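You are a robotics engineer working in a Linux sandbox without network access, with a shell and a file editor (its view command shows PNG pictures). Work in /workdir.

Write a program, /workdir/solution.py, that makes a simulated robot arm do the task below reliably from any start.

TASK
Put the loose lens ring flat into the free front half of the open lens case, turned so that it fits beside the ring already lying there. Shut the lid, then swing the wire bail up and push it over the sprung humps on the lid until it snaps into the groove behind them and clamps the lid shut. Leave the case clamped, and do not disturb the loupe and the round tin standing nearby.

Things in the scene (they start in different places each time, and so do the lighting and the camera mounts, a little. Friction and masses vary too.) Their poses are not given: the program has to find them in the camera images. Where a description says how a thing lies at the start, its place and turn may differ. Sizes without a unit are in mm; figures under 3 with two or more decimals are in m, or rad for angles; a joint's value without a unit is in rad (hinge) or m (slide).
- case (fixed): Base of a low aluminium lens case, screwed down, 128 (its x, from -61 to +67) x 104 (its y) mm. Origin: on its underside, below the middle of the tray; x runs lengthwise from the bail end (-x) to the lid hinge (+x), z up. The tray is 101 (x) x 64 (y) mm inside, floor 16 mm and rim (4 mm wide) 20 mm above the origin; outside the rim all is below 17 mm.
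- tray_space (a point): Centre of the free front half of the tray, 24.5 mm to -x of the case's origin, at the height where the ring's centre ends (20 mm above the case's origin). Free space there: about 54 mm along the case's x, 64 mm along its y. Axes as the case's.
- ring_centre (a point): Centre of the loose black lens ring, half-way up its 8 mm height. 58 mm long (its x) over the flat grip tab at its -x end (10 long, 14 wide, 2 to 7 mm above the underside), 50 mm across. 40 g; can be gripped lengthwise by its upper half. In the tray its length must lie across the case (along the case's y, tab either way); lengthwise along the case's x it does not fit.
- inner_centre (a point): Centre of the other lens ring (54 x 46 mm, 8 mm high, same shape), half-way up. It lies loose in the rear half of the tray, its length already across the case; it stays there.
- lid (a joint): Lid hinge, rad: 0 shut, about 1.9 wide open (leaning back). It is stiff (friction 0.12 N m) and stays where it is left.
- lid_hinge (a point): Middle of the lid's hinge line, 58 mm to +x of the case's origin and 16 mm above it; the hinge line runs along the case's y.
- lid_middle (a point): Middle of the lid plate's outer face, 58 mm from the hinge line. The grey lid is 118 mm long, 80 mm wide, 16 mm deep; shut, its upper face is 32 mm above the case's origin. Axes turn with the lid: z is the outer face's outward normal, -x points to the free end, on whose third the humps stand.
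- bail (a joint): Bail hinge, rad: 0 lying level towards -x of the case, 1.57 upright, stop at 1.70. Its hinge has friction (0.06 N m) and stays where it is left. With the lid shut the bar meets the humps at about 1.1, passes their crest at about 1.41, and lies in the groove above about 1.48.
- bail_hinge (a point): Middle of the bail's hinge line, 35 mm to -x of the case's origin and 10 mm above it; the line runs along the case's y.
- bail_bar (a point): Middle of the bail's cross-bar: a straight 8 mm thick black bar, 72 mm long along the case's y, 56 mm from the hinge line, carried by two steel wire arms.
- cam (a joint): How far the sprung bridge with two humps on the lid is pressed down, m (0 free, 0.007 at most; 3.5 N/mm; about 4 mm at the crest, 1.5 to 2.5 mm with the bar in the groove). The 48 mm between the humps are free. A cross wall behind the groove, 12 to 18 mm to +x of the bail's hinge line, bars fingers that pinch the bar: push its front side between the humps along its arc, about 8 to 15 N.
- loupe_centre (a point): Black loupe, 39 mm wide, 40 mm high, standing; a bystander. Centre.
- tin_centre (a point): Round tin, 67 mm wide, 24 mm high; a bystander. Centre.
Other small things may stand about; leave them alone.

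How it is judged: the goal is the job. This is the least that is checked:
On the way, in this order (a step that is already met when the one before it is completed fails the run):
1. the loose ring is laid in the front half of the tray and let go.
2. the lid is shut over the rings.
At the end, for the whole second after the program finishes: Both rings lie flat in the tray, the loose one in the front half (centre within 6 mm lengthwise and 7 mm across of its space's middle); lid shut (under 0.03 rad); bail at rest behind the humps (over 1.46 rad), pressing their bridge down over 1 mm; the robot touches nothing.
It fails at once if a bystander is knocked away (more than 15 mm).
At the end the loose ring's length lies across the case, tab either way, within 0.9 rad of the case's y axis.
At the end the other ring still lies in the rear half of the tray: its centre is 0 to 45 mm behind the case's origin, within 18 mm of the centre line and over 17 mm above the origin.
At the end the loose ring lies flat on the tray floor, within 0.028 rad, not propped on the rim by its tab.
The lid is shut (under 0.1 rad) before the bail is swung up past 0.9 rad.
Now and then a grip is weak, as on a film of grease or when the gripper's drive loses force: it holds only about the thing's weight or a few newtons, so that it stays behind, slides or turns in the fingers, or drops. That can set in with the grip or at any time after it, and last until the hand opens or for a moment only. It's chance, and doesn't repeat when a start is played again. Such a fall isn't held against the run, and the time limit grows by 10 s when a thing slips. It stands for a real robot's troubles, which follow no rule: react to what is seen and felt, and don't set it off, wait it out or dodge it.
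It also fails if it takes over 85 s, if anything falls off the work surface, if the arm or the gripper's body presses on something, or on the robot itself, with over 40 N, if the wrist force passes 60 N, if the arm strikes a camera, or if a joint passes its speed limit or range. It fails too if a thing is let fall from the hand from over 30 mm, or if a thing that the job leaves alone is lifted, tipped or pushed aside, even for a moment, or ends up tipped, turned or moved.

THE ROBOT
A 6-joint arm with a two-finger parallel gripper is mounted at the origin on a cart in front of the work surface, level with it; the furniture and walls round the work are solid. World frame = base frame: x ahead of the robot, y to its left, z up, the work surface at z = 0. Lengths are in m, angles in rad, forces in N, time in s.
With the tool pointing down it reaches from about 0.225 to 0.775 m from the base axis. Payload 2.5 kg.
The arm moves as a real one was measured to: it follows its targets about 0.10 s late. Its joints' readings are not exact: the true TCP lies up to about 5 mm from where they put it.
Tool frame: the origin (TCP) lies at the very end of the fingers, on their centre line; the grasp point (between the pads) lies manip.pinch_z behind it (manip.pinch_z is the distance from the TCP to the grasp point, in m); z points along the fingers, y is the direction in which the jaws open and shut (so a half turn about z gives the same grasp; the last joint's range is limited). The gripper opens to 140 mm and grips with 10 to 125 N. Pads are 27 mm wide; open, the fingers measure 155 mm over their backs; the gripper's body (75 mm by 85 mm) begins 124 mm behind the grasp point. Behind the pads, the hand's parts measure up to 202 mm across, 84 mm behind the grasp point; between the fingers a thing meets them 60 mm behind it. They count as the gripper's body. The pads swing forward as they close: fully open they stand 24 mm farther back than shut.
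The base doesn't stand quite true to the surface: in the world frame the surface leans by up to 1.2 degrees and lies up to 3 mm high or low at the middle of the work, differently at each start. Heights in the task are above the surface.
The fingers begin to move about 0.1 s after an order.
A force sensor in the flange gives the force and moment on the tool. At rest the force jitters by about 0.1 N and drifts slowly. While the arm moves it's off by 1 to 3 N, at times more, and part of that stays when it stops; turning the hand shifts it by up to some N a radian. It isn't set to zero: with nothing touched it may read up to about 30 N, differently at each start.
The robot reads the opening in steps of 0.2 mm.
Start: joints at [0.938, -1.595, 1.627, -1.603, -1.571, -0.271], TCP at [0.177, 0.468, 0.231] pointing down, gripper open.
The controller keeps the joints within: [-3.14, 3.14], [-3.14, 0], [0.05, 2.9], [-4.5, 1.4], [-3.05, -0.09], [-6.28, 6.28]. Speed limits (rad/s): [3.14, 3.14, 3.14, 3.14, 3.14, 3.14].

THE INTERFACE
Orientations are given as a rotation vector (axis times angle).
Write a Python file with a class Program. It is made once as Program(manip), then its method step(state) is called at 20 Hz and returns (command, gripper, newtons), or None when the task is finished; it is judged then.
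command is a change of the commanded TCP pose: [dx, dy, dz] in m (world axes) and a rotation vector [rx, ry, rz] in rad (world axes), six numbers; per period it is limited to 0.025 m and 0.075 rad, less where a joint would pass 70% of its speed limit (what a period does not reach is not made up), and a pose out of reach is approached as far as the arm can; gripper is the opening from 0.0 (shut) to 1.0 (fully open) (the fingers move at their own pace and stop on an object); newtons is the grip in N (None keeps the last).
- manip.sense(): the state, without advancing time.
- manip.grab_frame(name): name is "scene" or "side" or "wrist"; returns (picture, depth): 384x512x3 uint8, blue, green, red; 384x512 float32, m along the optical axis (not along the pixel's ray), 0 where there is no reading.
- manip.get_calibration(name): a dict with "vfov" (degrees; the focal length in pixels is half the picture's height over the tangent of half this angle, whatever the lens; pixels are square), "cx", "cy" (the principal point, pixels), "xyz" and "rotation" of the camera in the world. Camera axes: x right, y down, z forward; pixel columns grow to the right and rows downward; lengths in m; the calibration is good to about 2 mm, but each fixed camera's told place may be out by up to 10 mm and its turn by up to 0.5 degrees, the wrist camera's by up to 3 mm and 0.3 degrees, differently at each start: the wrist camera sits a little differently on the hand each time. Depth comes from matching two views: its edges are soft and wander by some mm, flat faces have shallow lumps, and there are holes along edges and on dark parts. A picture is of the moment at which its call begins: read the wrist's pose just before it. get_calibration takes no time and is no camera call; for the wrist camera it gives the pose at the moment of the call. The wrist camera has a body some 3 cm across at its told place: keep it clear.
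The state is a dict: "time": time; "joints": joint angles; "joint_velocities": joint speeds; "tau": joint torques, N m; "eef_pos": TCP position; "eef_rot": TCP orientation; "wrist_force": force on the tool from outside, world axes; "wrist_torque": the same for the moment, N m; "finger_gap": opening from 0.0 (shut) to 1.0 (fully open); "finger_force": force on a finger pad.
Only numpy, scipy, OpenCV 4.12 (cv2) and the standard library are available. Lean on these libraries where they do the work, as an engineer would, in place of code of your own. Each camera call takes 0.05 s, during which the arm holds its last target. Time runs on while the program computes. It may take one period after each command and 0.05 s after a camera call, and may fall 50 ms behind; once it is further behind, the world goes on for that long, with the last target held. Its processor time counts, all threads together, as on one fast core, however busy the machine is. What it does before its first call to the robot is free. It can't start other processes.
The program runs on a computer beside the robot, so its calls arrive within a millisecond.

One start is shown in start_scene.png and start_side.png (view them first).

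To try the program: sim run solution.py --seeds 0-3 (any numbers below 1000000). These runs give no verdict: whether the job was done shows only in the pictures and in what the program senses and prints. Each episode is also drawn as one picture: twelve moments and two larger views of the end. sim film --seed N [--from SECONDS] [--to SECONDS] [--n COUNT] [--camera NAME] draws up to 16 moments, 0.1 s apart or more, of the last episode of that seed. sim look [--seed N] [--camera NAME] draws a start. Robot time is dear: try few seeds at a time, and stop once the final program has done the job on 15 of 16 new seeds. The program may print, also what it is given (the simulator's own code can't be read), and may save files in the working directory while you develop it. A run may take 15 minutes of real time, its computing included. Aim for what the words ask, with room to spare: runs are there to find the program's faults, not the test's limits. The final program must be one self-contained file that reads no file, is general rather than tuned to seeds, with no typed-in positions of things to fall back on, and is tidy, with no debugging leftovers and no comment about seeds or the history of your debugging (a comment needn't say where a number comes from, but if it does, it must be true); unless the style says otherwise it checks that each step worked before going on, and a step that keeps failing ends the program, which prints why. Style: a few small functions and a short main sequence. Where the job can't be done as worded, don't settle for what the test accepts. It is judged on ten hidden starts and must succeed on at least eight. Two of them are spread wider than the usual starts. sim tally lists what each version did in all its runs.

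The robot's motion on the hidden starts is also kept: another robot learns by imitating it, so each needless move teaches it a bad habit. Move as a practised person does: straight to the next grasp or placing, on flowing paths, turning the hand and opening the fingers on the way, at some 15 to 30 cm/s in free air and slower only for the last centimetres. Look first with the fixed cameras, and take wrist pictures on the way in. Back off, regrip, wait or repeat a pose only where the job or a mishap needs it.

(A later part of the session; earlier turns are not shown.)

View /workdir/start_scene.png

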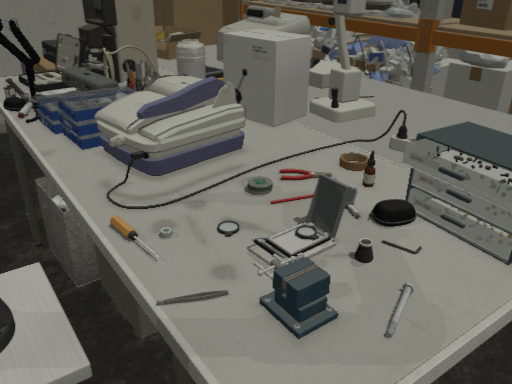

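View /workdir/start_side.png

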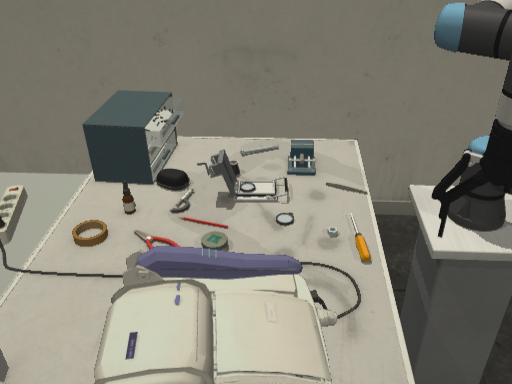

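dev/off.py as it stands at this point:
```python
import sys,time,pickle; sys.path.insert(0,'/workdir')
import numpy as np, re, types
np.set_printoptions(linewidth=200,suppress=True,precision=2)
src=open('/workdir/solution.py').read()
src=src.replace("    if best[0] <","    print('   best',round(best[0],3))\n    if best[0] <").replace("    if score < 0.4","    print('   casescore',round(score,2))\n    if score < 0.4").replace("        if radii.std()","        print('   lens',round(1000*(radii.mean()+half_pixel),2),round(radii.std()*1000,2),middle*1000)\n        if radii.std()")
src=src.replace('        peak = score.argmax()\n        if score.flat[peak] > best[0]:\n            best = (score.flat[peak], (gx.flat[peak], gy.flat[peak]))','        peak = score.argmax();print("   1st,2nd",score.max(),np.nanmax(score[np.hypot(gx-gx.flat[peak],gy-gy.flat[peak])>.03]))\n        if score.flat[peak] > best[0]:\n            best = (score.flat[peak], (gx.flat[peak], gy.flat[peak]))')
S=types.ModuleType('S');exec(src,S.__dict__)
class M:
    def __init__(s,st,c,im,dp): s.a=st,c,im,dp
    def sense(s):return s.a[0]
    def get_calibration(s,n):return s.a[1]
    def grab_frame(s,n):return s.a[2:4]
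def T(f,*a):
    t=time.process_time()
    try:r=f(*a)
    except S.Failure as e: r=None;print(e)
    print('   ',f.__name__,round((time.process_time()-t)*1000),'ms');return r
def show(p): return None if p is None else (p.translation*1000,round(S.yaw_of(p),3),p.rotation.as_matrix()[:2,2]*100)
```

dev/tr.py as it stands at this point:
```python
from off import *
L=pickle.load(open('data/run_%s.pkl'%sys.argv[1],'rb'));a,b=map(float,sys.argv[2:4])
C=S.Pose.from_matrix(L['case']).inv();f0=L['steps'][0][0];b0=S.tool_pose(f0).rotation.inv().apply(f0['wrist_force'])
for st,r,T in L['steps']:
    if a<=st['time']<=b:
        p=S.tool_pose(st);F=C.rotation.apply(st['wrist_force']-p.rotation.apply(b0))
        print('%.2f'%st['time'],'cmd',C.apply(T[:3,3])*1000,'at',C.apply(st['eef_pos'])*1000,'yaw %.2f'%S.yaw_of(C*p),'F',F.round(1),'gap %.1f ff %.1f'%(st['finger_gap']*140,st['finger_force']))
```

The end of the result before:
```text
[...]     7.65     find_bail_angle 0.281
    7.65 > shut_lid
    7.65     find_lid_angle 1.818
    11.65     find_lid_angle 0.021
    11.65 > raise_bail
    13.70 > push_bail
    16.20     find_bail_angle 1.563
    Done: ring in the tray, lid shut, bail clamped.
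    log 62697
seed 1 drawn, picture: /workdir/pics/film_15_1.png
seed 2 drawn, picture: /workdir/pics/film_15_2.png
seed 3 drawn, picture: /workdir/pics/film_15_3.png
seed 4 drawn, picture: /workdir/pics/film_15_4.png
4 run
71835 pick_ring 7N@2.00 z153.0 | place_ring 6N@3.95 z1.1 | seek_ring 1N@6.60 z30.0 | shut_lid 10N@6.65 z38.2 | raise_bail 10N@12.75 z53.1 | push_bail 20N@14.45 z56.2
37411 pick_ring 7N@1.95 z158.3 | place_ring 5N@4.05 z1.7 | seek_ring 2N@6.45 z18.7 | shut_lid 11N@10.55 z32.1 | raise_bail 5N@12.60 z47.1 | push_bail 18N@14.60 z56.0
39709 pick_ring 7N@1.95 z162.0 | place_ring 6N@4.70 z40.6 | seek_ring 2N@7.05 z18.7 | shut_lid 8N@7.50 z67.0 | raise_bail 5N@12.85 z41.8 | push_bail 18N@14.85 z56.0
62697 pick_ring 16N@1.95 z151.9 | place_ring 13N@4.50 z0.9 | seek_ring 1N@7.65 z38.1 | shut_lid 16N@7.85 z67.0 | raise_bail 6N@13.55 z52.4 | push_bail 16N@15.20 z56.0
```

```bash
cd /workdir; cat > dev/t3.py <<'E'
from off import *
for k in sys.argv[1:]:
    L=pickle.load(open('data/run_%s.pkl'%k,'rb'));print(k)
    for st,r,T in L['steps'][:180:8]:
        p=S.tool_pose(st);print('%.2f yaw %.2f'%(st['time'],S.yaw_of(p)),'q6 %.2f'%st['joints'][5],st['eef_pos']*1000,'tool',p.rotation.inv().apply(st['wrist_force']),'world',st['wrist_force'])
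E
python3 dev/t3.py 62697 71835; python3 dev/tr.py 62697 4.1 4.7;python3 dev/tr.py 71835 10.2 15
```

View /workdir/pics/film_15_1.png

```text
62697
0.00 yaw 1.21 q6 -0.27 [176.97 467.64 231.2 ] tool [ -7.02 -14.54   4.82] world [-16.08  -1.42  -4.82]
0.50 yaw 1.06 q6 -0.23 [217.83 436.48 221.28] tool [ -8.06 -13.96   4.82] world [-16.11  -0.28  -4.82]
0.90 yaw 0.80 q6 -0.17 [291.45 380.   203.35] tool [ -9.12 -11.69   5.44] world [-14.75   1.55  -5.44]
1.30 yaw 0.54 q6 -0.10 [365.05 323.48 185.39] tool [-12.89 -10.83   4.49] world [-16.63   2.61  -4.49]
1.70 yaw 0.28 q6 0.00 [438.67 266.95 167.45] tool [-15.3   -7.17   5.47] world [-16.69   2.63  -5.47]
2.15 yaw -0.04 q6 0.21 [499.81 220.27 146.85] tool [-16.37  -4.88   4.64] world [-16.14   5.58  -4.64]
2.55 yaw -0.54 q6 0.67 [526.06 201.78 119.22] tool [-14.9    3.18   4.89] world [-14.45   4.87  -4.86]
2.95 yaw -1.03 q6 1.13 [552.04 183.52  91.49] tool [-12.56   6.4    4.32] world [-11.96   7.5   -4.27]
3.35 yaw -1.53 q6 1.59 [578.02 165.25  63.77] tool [-6.86  8.    4.12] world [-8.32  6.51 -4.05]
3.80 yaw -1.85 q6 1.88 [593.38 152.74  28.26] tool [-1.24  9.09  5.34] world [-8.47  3.7  -5.24]
4.20 yaw -1.87 q6 1.90 [593.08 151.74   4.85] tool [-1.24  9.12  5.16] world [-8.42  3.86 -5.05]
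4.60 yaw -1.87 q6 1.90 [592.98 151.72   6.04] tool [-1.61  9.31  7.42] world [-8.53  4.27 -7.31]
5.00 yaw -1.70 q6 1.69 [587.19 127.28  43.02] tool [-4.86  9.34  4.91] world [-8.67  6.05 -4.81]
5.40 yaw -1.28 q6 1.16 [570.66  63.48  42.02] tool [-8.61  8.73  5.78] world [-10.9    5.74  -5.64]
5.80 yaw -0.86 q6 0.62 [554.21   0.01  41.82] tool [-12.08   5.03   4.14] world [-11.76   5.85  -3.98]
6.25 yaw -0.42 q6 0.05 [536.92 -64.95  41.13] tool [-15.5    0.5    4.83] world [-14.41   5.86  -4.64]
6.70 yaw -0.24 q6 -0.17 [528.2  -86.16  35.57] tool [-15.44  -0.73   4.49] world [-14.86   4.41  -4.31]
7.10 yaw -0.24 q6 -0.17 [529.07 -86.05  23.84] tool [-15.61  -0.64   5.2 ] world [-15.07   4.36  -4.99]
7.50 yaw -0.24 q6 -0.17 [528.94 -86.    25.13] tool [-15.96  -0.9    6.35] world [-15.37   4.7   -6.13]
7.95 yaw -0.14 q6 -0.27 [535.45 -87.42  86.78] tool [-16.64  -4.36   4.97] world [-15.93   6.63  -4.79]
8.35 yaw 0.32 q6 -0.72 [560.27 -93.42 135.08] tool [-14.33  -8.52   5.01] world [-16.32   3.65  -4.82]
8.75 yaw 0.74 q6 -1.13 [ 603.04 -103.94  154.42] tool [-11.67 -11.94   5.89] world [-16.74   0.94  -5.69]
9.15 yaw 1.18 q6 -1.55 [ 661.83 -118.46  156.41] tool [ -6.78 -13.38   3.48] world [-14.99  -1.17  -3.3 ]
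71835
0.00 yaw 1.21 q6 -0.27 [176.97 467.64 231.2 ] tool [-11.47   6.45   5.85] world [  1.97 -13.01  -5.85]
0.55 yaw 1.11 q6 -0.29 [216.3  428.03 221.08] tool [-9.29  6.69  4.77] world [  1.91 -11.29  -4.77]
0.95 yaw 0.94 q6 -0.35 [287.02 356.34 202.8 ] tool [-10.33   8.33   5.83] world [  0.68 -13.25  -5.83]
1.35 yaw 0.77 q6 -0.40 [357.75 284.62 184.48] tool [-10.16   9.4    5.34] world [ -0.73 -13.82  -5.34]
1.75 yaw 0.60 q6 -0.42 [428.46 212.87 166.2 ] tool [-9.38  9.92  6.54] world [ -2.14 -13.49  -6.54]
2.20 yaw 0.33 q6 -0.28 [486.29 155.66 138.3 ] tool [-6.04 11.63  7.18] world [ -1.99 -12.96  -7.17]
2.60 yaw -0.10 q6 0.07 [523.71 121.86  95.52] tool [-4.85 12.31  5.43] world [ -6.08 -11.79  -5.36]
3.05 yaw -0.52 q6 0.44 [560.52  88.3   52.71] tool [-0.63 13.4   5.42] world [ -7.27 -11.32  -5.33]
3.45 yaw -0.59 q6 0.50 [568.44  81.4   10.96] tool [-0.44 12.3   5.18] world [-7.31 -9.95 -5.1 ]
3.85 yaw -0.59 q6 0.50 [568.72  81.26   2.02] tool [-0.29 12.16  6.29] world [-7.14 -9.9  -6.22]
4.25 yaw -0.59 q6 0.49 [568.47  80.23  29.55] tool [-0.06 12.48  6.09] world [ -7.06 -10.33  -6.01]
4.65 yaw -0.32 q6 0.12 [551.86  23.5   44.83] tool [-1.15 13.64  6.08] world [ -5.52 -12.56  -6.  ]
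5.10 yaw 0.08 q6 -0.43 [542.44 -58.08  42.31] tool [-4.17 11.16  5.8 ] world [ -3.38 -11.45  -5.75]
5.50 yaw 0.28 q6 -0.71 [529.02 -97.7   32.64] tool [-7.06 12.83  6.36] world [ -3.41 -14.26  -6.31]
5.95 yaw 0.29 q6 -0.72 [529.46 -97.64  23.79] tool [-7.41 11.81  6.47] world [ -3.92 -13.39  -6.44]
6.35 yaw 0.29 q6 -0.72 [529.52 -97.66  20.54] tool [-7.15 12.37  5.97] world [ -3.5  -13.86  -5.95]
6.80 yaw 0.29 q6 -0.72 [530.47 -97.54  61.26] tool [-7.54 11.52  8.59] world [ -4.04 -13.19  -8.55]
7.20 yaw 0.67 q6 -1.07 [551.57 -91.79 114.08] tool [-9.96  9.52  6.69] world [ -2.04 -13.64  -6.67]
7.60 yaw 1.10 q6 -1.47 [582.24 -83.19 150.09] tool [-11.32   6.82   6.07] world [  0.83 -13.18  -6.09]
8.00 yaw 1.54 q6 -1.85 [640.79 -66.11 152.  ] tool [-10.62   3.03   5.32] world [  2.62 -10.7   -5.38]
8.40 yaw 1.86 q6 -2.13 [682.63 -53.92 136.29] tool [-10.59   3.21   4.66] world [ 6.02 -9.23 -4.77]
8.80 yaw 1.85 q6 -2.15 [648.81 -63.57 118.36] tool [-10.67   4.21   3.46] world [ 6.95 -9.09 -3.58]
9.20 yaw 1.85 q6 -2.21 [591.48 -80.2  119.92] tool [-9.5   3.26  3.14] world [ 5.72 -8.21 -3.24]
4.10 cmd [-17.63 246.48   0.68] at [-17.63 246.5    3.82] yaw -1.63 F [-24.   -4.5  -0.8] gap 72.1 ff 0.0
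4.15 cmd [-17.63 246.48   0.68] at [-17.75 246.45   1.93] yaw -1.63 F [-24.3  -4.9  -0.5] gap 72.1 ff 0.0
4.20 cmd [-17.63 246.48   0.68] at [-17.77 246.43   1.01] yaw -1.63 F [-23.9  -4.5  -0.3] gap 72.1 ff 0.0
4.25 cmd [-17.63 246.48   0.68] at [-17.72 246.44   0.73] yaw -1.63 F [-23.7  -4.4   0. ] gap 72.1 ff 0.0
4.30 cmd [-17.63 246.48   0.68] at [-17.67 246.46   0.67] yaw -1.63 F [-23.9  -4.5  -0.2] gap 72.1 ff 0.0
4.35 cmd [-17.63 246.48   0.68] at [-17.65 246.47   0.66] yaw -1.63 F [-23.9  -4.6   0. ] gap 72.1 ff 0.0
4.40 cmd [-17.63 246.48   0.68] at [-17.63 246.48   0.68] yaw -1.63 F [-23.7  -4.5   0.2] gap 62.1 ff 0.0
4.45 cmd [-17.63 246.48   0.68] at [-17.46 246.52   0.88] yaw -1.63 F [-24.2  -4.4   2.4] gap 56.6 ff 19.9
4.50 cmd [-17.66 246.47   3.68] at [-17.48 246.53   0.88] yaw -1.63 F [-23.8  -4.3   1.9] gap 56.6 ff 19.8
4.55 cmd [-17.73 246.44   9.68] at [-17.57 246.49   0.99] yaw -1.63 F [-23.6  -4.1  -1.1] gap 56.6 ff 20.1
4.60 cmd [-17.84 246.41  18.68] at [-17.89 246.39   2.2 ] yaw -1.63 F [-24.1  -4.1  -2.6] gap 56.6 ff 20.1
4.65 cmd [-17.94 244.78  26.18] at [-18.11 246.32   5.88] yaw -1.63 F [-23.1  -4.   -2.7] gap 56.6 ff 20.1
4.70 cmd [-18.04 241.6   32.09] at [-18.17 246.22  12.27] yaw -1.62 F [-23.8  -3.9  -1.2] gap 56.6 ff 20.1
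10.20 cmd [-40.31  -0.    32.64] at [-39.52  -0.    36.05] yaw 1.57 F [-4.1  0.9  0.7] gap -0.0 ff 0.0
10.25 cmd [-40.58   0.    31.47] at [-39.8    0.    34.83] yaw 1.57 F [-4.6  0.9  0.2] gap -0.0 ff 0.0
10.30 cmd [-40.58   0.    31.47] at [-40.08  -0.    33.61] yaw 1.57 F [-4.2  0.5  0.1] gap -0.0 ff 0.0
10.35 cmd [-40.58   0.    31.47] at [-40.36   0.01  32.47] yaw 1.57 F [-4.8  0.6  0.2] gap -0.0 ff 0.0
10.40 cmd [-40.58   0.    31.47] at [-40.54   0.05  31.79] yaw 1.57 F [-4.6  1.6  3.8] gap 0.0 ff 2.0
10.45 cmd [-41.93   0.    34.15] at [-40.5   -0.01  31.74] yaw 1.57 F [-6.1  3.   6.3] gap 0.0 ff 2.9
10.50 cmd [-44.64   0.    39.5 ] at [-40.62   0.04  31.84] yaw 1.57 F [-3.5  1.6  1.2] gap 0.0 ff 0.7
10.55 cmd [-48.68   0.    47.5 ] at [-41.46   0.13  32.95] yaw 1.57 F [-4.1  0.6 -1.8] gap 0.0 ff 0.0
10.60 cmd [-51.84   0.    53.75] at [-43.36   0.22  36.23] yaw 1.57 F [-2.6  0.8 -2.1] gap 0.0 ff 0.0
10.65 cmd [-57.25   0.02  58.01] at [-46.24   0.21  41.89] yaw 1.57 F [-4.3  0.9 -1. ] gap 0.0 ff 0.0
10.75 cmd [-64.47   0.05  59.89] at [-50.88  -0.22  52.2 ] yaw 1.57 F [-3.5  1.2 -0.4] gap 0.0 ff 0.0
10.80 cmd [-72.77   0.09  58.96] at [-54.32  -0.06  55.2 ] yaw 1.57 F [-3.7  2.  -0.3] gap 0.0 ff 0.0
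10.85 cmd [-80.38   0.14  55.11] at [-59.66  -0.12  57.83] yaw 1.57 F [-4.1  2.3  1.7] gap 10.0 ff 0.0
10.90 cmd [-86.19   0.18  52.03] at [-66.52  -0.22  58.71] yaw 1.57 F [-4.2  1.4  2.2] gap 20.8 ff 0.0
10.95 cmd [-90.48   0.19  46.36] at [-73.96  -0.19  57.23] yaw 1.57 F [-4.4  1.8  1.9] gap 22.0 ff 0.0
11.00 cmd [-92.53   0.17  38.7 ] at [-80.75  -0.06  54.35] yaw 1.57 F [-5.6  0.1  1. ] gap 22.0 ff 0.0
11.05 cmd [-91.77   0.12  30.92] at [-86.05  -0.09  50.14] yaw 1.57 F [-6.4  1.3  2.3] gap 22.0 ff 0.0
11.10 cmd [-91.21   0.09  25.14] at [-89.58  -0.11  44.14] yaw 1.57 F [-6.5  1.1  1. ] gap 22.0 ff 0.0
11.15 cmd [-91.1    0.07  22.14] at [-91.05  -0.04  37.05] yaw 1.57 F [-4.9  0.6 -0.4] gap 22.0 ff 0.0
11.20 cmd [-91.     0.05  19.14] at [-91.36   0.07  30.46] yaw 1.57 F [-5.3  1.1 -0.4] gap 22.0 ff 0.0
11.25 cmd [-90.89   0.04  16.14] at [-91.36   0.17  25.48] yaw 1.57 F [-4.3  1.2 -0.3] gap 22.0 ff 0.0
11.30 cmd [-90.78   0.02  13.15] at [-91.2    0.15  21.79] yaw 1.57 F [-4.8  1.5 -0.1] gap 22.0 ff 0.0
11.35 cmd [-90.67   0.    10.15] at [-91.02   0.11  18.58] yaw 1.57 F [-4.   1.7 -0.1] gap 22.0 ff 0.0
11.40 cmd [-90.64   0.     9.32] at [-90.87   0.07  15.54] yaw 1.57 F [-4.5  0.7 -0.2] gap 22.0 ff 0.0
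11.45 cmd [-90.64   0.     9.32] at [-90.79   0.06  12.63] yaw 1.57 F [-4.6  0.5 -0.6] gap 22.0 ff 0.0
11.50 cmd [-90.64   0.     9.32] at [-90.76   0.07  10.69] yaw 1.57 F [-4.7  0.8 -0.6] gap 22.0 ff 0.0
11.55 cmd [-90.64   0.     9.32] at [-90.78   0.12   9.7 ] yaw 1.57 F [-4.5  1.   0.1] gap 22.0 ff 0.0
11.60 cmd [-90.64   0.     9.32] at [-90.72   0.07   9.4 ] yaw 1.57 F [-4.6  1.3  0. ] gap 22.0 ff 0.0
11.65 cmd [-90.64   0.     9.32] at [-90.68   0.04   9.32] yaw 1.57 F [-4.5  0.9 -0. ] gap 22.0 ff 0.0
11.70 cmd [-90.64   0.     9.32] at [-90.66   0.02   9.31] yaw 1.57 F [-4.8  0.8  0.1] gap 22.0 ff 0.0
11.75 cmd [-90.64   0.     9.32] at [-90.65   0.01   9.31] yaw 1.57 F [-4.5  1.2  0.1] gap 12.1 ff 0.0
11.80 cmd [-90.64   0.     9.32] at [-90.64  -0.02   9.33] yaw 1.57 F [-4.9  0.8  0.1] gap 6.1 ff 22.7
11.85 cmd [-90.17   0.    12.29] at [-90.65  -0.02   9.32] yaw 1.57 F [-4.8  0.7  0.2] gap 6.1 ff 22.7
11.90 cmd [-89.35   0.    16.74] at [-90.67   0.04   9.45] yaw 1.57 F [-4.1  0.2 -2.4] gap 6.1 ff 22.5
11.95 cmd [-88.21   0.    21.07] at [-90.53   0.08  10.76] yaw 1.57 F [-3.9 -1.1 -3.4] gap 6.1 ff 22.5
12.00 cmd [-86.78   0.    25.29] at [-90.11   0.08  13.66] yaw 1.57 F [-3.9 -1.9 -6.2] gap 6.1 ff 22.3
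12.05 cmd [-85.06  -0.    29.38] at [-89.28   0.09  17.46] yaw 1.57 F [-4.2 -0.9 -5.5] gap 6.1 ff 22.1
12.10 cmd [-83.07   0.    33.32] at [-88.1    0.09  21.57] yaw 1.57 F [-4.   0.1 -6.4] gap 6.1 ff 22.0
12.15 cmd [-80.82   0.    37.11] at [-86.61   0.09  25.7 ] yaw 1.57 F [-4.9 -0.  -5.9] gap 6.1 ff 21.9
12.20 cmd [-78.31   0.    40.71] at [-84.83   0.08  29.74] yaw 1.57 F [-5.   0.6 -5.1] gap 6.1 ff 21.8
12.25 cmd [-75.57   0.    44.12] at [-82.79   0.08  33.63] yaw 1.57 F [-4.9  0.3 -5.6] gap 6.1 ff 21.6
12.30 cmd [-72.6    0.    47.32] at [-80.49   0.08  37.36] yaw 1.57 F [-4.3 -0.2 -5.2] gap 6.1 ff 21.5
12.35 cmd [-69.42  -0.    50.29] at [-77.96   0.08  40.91] yaw 1.57 F [-4.5 -0.8 -6.7] gap 6.1 ff 21.3
12.40 cmd [-66.06   0.    53.02] at [-75.19   0.07  44.25] yaw 1.57 F [-4.8 -1.  -5.8] gap 6.1 ff 21.2
12.45 cmd [-65.02  -0.    53.86] at [-72.21   0.07  47.38] yaw 1.57 F [-4.8 -0.4 -6.3] gap 6.1 ff 21.0
12.50 cmd [-65.26   0.    53.67] at [-69.14   0.04  50.2 ] yaw 1.57 F [-4.8  0.1 -5.8] gap 6.1 ff 20.9
12.55 cmd [-65.26   0.    53.67] at [-66.88   0.03  52.1 ] yaw 1.57 F [-2.8 -0.7 -7.4] gap 6.1 ff 20.7
12.60 cmd [-65.26   0.    53.67] at [-65.92   0.05  52.84] yaw 1.57 F [-3.3 -0.8 -8.7] gap 6.1 ff 20.6
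12.65 cmd [-65.26   0.    53.67] at [-65.7    0.07  53.01] yaw 1.57 F [-3.3 -0.9 -8.2] gap 6.1 ff 20.7
12.70 cmd [-65.26   0.    53.67] at [-65.62   0.07  53.07] yaw 1.57 F [-3.5 -1.2 -9.1] gap 6.1 ff 20.6
12.75 cmd [-65.26   0.    53.67] at [-65.59   0.05  53.09] yaw 1.57 F [-3.4 -1.5 -9.7] gap 6.1 ff 20.5
12.80 cmd [-65.26   0.    53.67] at [-65.6    0.06  53.09] yaw 1.57 F [-3.1 -1.4 -9.6] gap 6.1 ff 20.5
12.85 cmd [-65.26   0.    53.67] at [-65.38   0.04  53.36] yaw 1.57 F [-4.5  1.5  0.4] gap 14.8 ff 0.0
12.90 cmd [-65.26   0.    53.67] at [-65.28   0.    53.57] yaw 1.57 F [-4.3  1.4  0.2] gap 15.9 ff 0.0
12.95 cmd [-65.31   0.02  56.67] at [-65.26  -0.    53.63] yaw 1.57 F [-4.8  1.5  0.5] gap 15.9 ff 0.0
13.00 cmd [-65.41   0.05  62.67] at [-65.33   0.06  53.78] yaw 1.57 F [-4.8  0.7 -0.5] gap 15.9 ff 0.0
13.05 cmd [-65.51   0.08  68.87] at [-65.47   0.18  55.2 ] yaw 1.57 F [-5.   1.5 -1.1] gap 15.9 ff 0.0
13.10 cmd [-68.04   0.11  73.31] at [-65.6    0.25  58.85] yaw 1.57 F [-5.1  1.8 -1. ] gap 15.9 ff 0.0
13.15 cmd [-72.51   0.14  75.46] at [-65.73   0.1   64.1 ] yaw 1.57 F [-4.2  1.6  0.7] gap 15.9 ff 0.0
13.20 cmd [-78.08   0.15  74.82] at [-66.83  -0.01  69.22] yaw 1.57 F [-3.9  1.3  1.5] gap 15.9 ff 0.0
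13.25 cmd [-82.82   0.15  71.43] at [-69.71  -0.06  72.82] yaw 1.57 F [-2.3  1.8  1.7] gap 6.1 ff 0.0
13.30 cmd [-86.11   0.13  65.41] at [-73.94  -0.13  74.24] yaw 1.57 F [-3.8  1.7  1.9] gap 0.2 ff 0.0
13.35 cmd [-87.17   0.09  57.38] at [-78.59  -0.16  73.03] yaw 1.57 F [-4.4  0.7  1.6] gap 0.0 ff 0.0
13.40 cmd [-86.4    0.05  49.86] at [-82.55  -0.19  69.19] yaw 1.57 F [-5.7  0.5  1.5] gap 0.0 ff 0.0
13.45 cmd [-85.84   0.02  44.36] at [-85.06  -0.18  63.06] yaw 1.57 F [-6.4  0.2  1.4] gap 0.0 ff 0.0
13.50 cmd [-84.68  -0.    41.8 ] at [-86.01  -0.09  55.94] yaw 1.57 F [-5.8  1.4  0. ] gap 0.0 ff 0.0
13.55 cmd [-83.2   -0.    42.22] at [-86.04   0.07  49.5 ] yaw 1.57 F [-4.9  1.5 -0.6] gap 0.0 ff 0.0
13.60 cmd [-81.72  -0.    43.57] at [-85.52   0.22  44.97] yaw 1.57 F [-5.3  0.5 -1.5] gap 0.0 ff 0.0
13.65 cmd [-80.25  -0.    44.92] at [-84.45   0.24  43.02] yaw 1.57 F [-4.4  1.  -1.3] gap 0.0 ff 0.0
13.70 cmd [-78.78  -0.    46.27] at [-83.09   0.22  43.03] yaw 1.57 F [-5.   1.1 -1.2] gap 0.0 ff 0.0
13.75 cmd [-77.19  -0.    47.49] at [-81.53   0.11  43.96] yaw 1.57 F [-4.4  0.9 -0.1] gap 0.0 ff 0.0
13.80 cmd [-75.53  -0.    48.61] at [-79.99   0.04  45.2 ] yaw 1.57 F [-4.5  0.4 -0.5] gap 0.0 ff 0.0
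13.85 cmd [-73.82  -0.    49.64] at [-78.43   0.01  46.47] yaw 1.57 F [-4.6  1.5 -0.9] gap 0.0 ff 0.0
13.90 cmd [-72.06  -0.    50.6 ] at [-76.82  -0.01  47.67] yaw 1.57 F [-6.   1.2 -0.8] gap -0.0 ff 0.6
13.95 cmd [-70.27  -0.    51.48] at [-75.31   0.01  48.7 ] yaw 1.57 F [-6.8  1.2 -0.7] gap -0.0 ff 0.7
14.00 cmd [-68.44  -0.    52.3 ] at [-73.64  -0.02  49.72] yaw 1.57 F [-6.9  0.8  0.8] gap -0.0 ff 1.1
14.05 cmd [-66.61  -0.    53.11] at [-71.92  -0.05  50.7 ] yaw 1.57 F [-7.7  1.   2.7] gap -0.0 ff 1.5
14.10 cmd [-64.74  -0.    53.82] at [-70.14  -0.08  51.63] yaw 1.57 F [-8.3  1.8  2.8] gap -0.0 ff 1.5
14.15 cmd [-62.84  -0.    54.44] at [-68.29  -0.1   52.5 ] yaw 1.57 F [-7.6  1.2  3.4] gap -0.0 ff 1.6
14.20 cmd [-60.92  -0.    54.99] at [-66.43  -0.12  53.28] yaw 1.57 F [-7.6  1.4  3.8] gap -0.0 ff 1.6
14.25 cmd [-58.98  -0.    55.46] at [-64.63  -0.14  53.99] yaw 1.57 F [-10.    1.5   6.2] gap -0.0 ff 2.5
14.30 cmd [-57.02  -0.    55.86] at [-62.84  -0.16  54.64] yaw 1.57 F [-12.    2.2   7. ] gap -0.0 ff 3.4
14.35 cmd [-55.04  -0.    56.19] at [-61.05  -0.19  55.21] yaw 1.57 F [-14.    2.6   9.8] gap -0.0 ff 4.5
14.40 cmd [-53.06  -0.    56.45] at [-59.24  -0.21  55.73] yaw 1.57 F [-16.2   3.7  12.5] gap -0.0 ff 5.6
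14.45 cmd [-51.07  -0.    56.63] at [-57.42  -0.25  56.19] yaw 1.57 F [-19.    5.   14.7] gap -0.0 ff 6.8
14.50 cmd [-49.08  -0.    56.82] at [-55.4   -0.28  56.57] yaw 1.57 F [-13.5   3.2   7.2] gap -0.0 ff 3.9
14.55 cmd [-47.1   0.   57. ] at [-52.86  -0.21  56.71] yaw 1.57 F [-6.4  1.2  1.2] gap -0.0 ff 0.8
14.60 cmd [-47.1   0.   57. ] at [-50.8   -0.16  56.81] yaw 1.57 F [-6.   1.1  1.2] gap -0.0 ff 0.9
14.65 cmd [-47.1   0.   57. ] at [-48.93  -0.16  56.94] yaw 1.57 F [-6.3  0.5  1.9] gap -0.0 ff 0.9
14.70 cmd [-47.1   0.   57. ] at [-47.87  -0.15  57.01] yaw 1.57 F [-6.7  0.7  2.4] gap -0.0 ff 1.3
14.75 cmd [-49.5   0.   58.8] at [-47.47  -0.18  57.04] yaw 1.57 F [-7.2  0.4  2.6] gap -0.0 ff 1.3
14.80 cmd [-53.46   0.    61.77] at [-47.56  -0.2   57.13] yaw 1.57 F [-5.7  0.2  0.5] gap -0.0 ff 0.7
14.85 cmd [-56.37   0.    67.54] at [-48.59  -0.01  57.9 ] yaw 1.57 F [-3.8  1.5 -0.1] gap -0.0 ff 0.0
14.90 cmd [-57.89   0.    75.98] at [-51.16   0.11  59.91] yaw 1.57 F [-4.5  0.9 -1.2] gap -0.0 ff 0.0
14.95 cmd [-57.42   0.    86.67] at [-54.15   0.21  63.83] yaw 1.57 F [-5.6  0.5 -2.1] gap -0.0 ff 0.0
15.00 cmd [-56.04   0.    96.58] at [-56.38   0.24  70.19] yaw 1.57 F [-5.2 -0.  -0.8] gap -0.0 ff 0.0
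```

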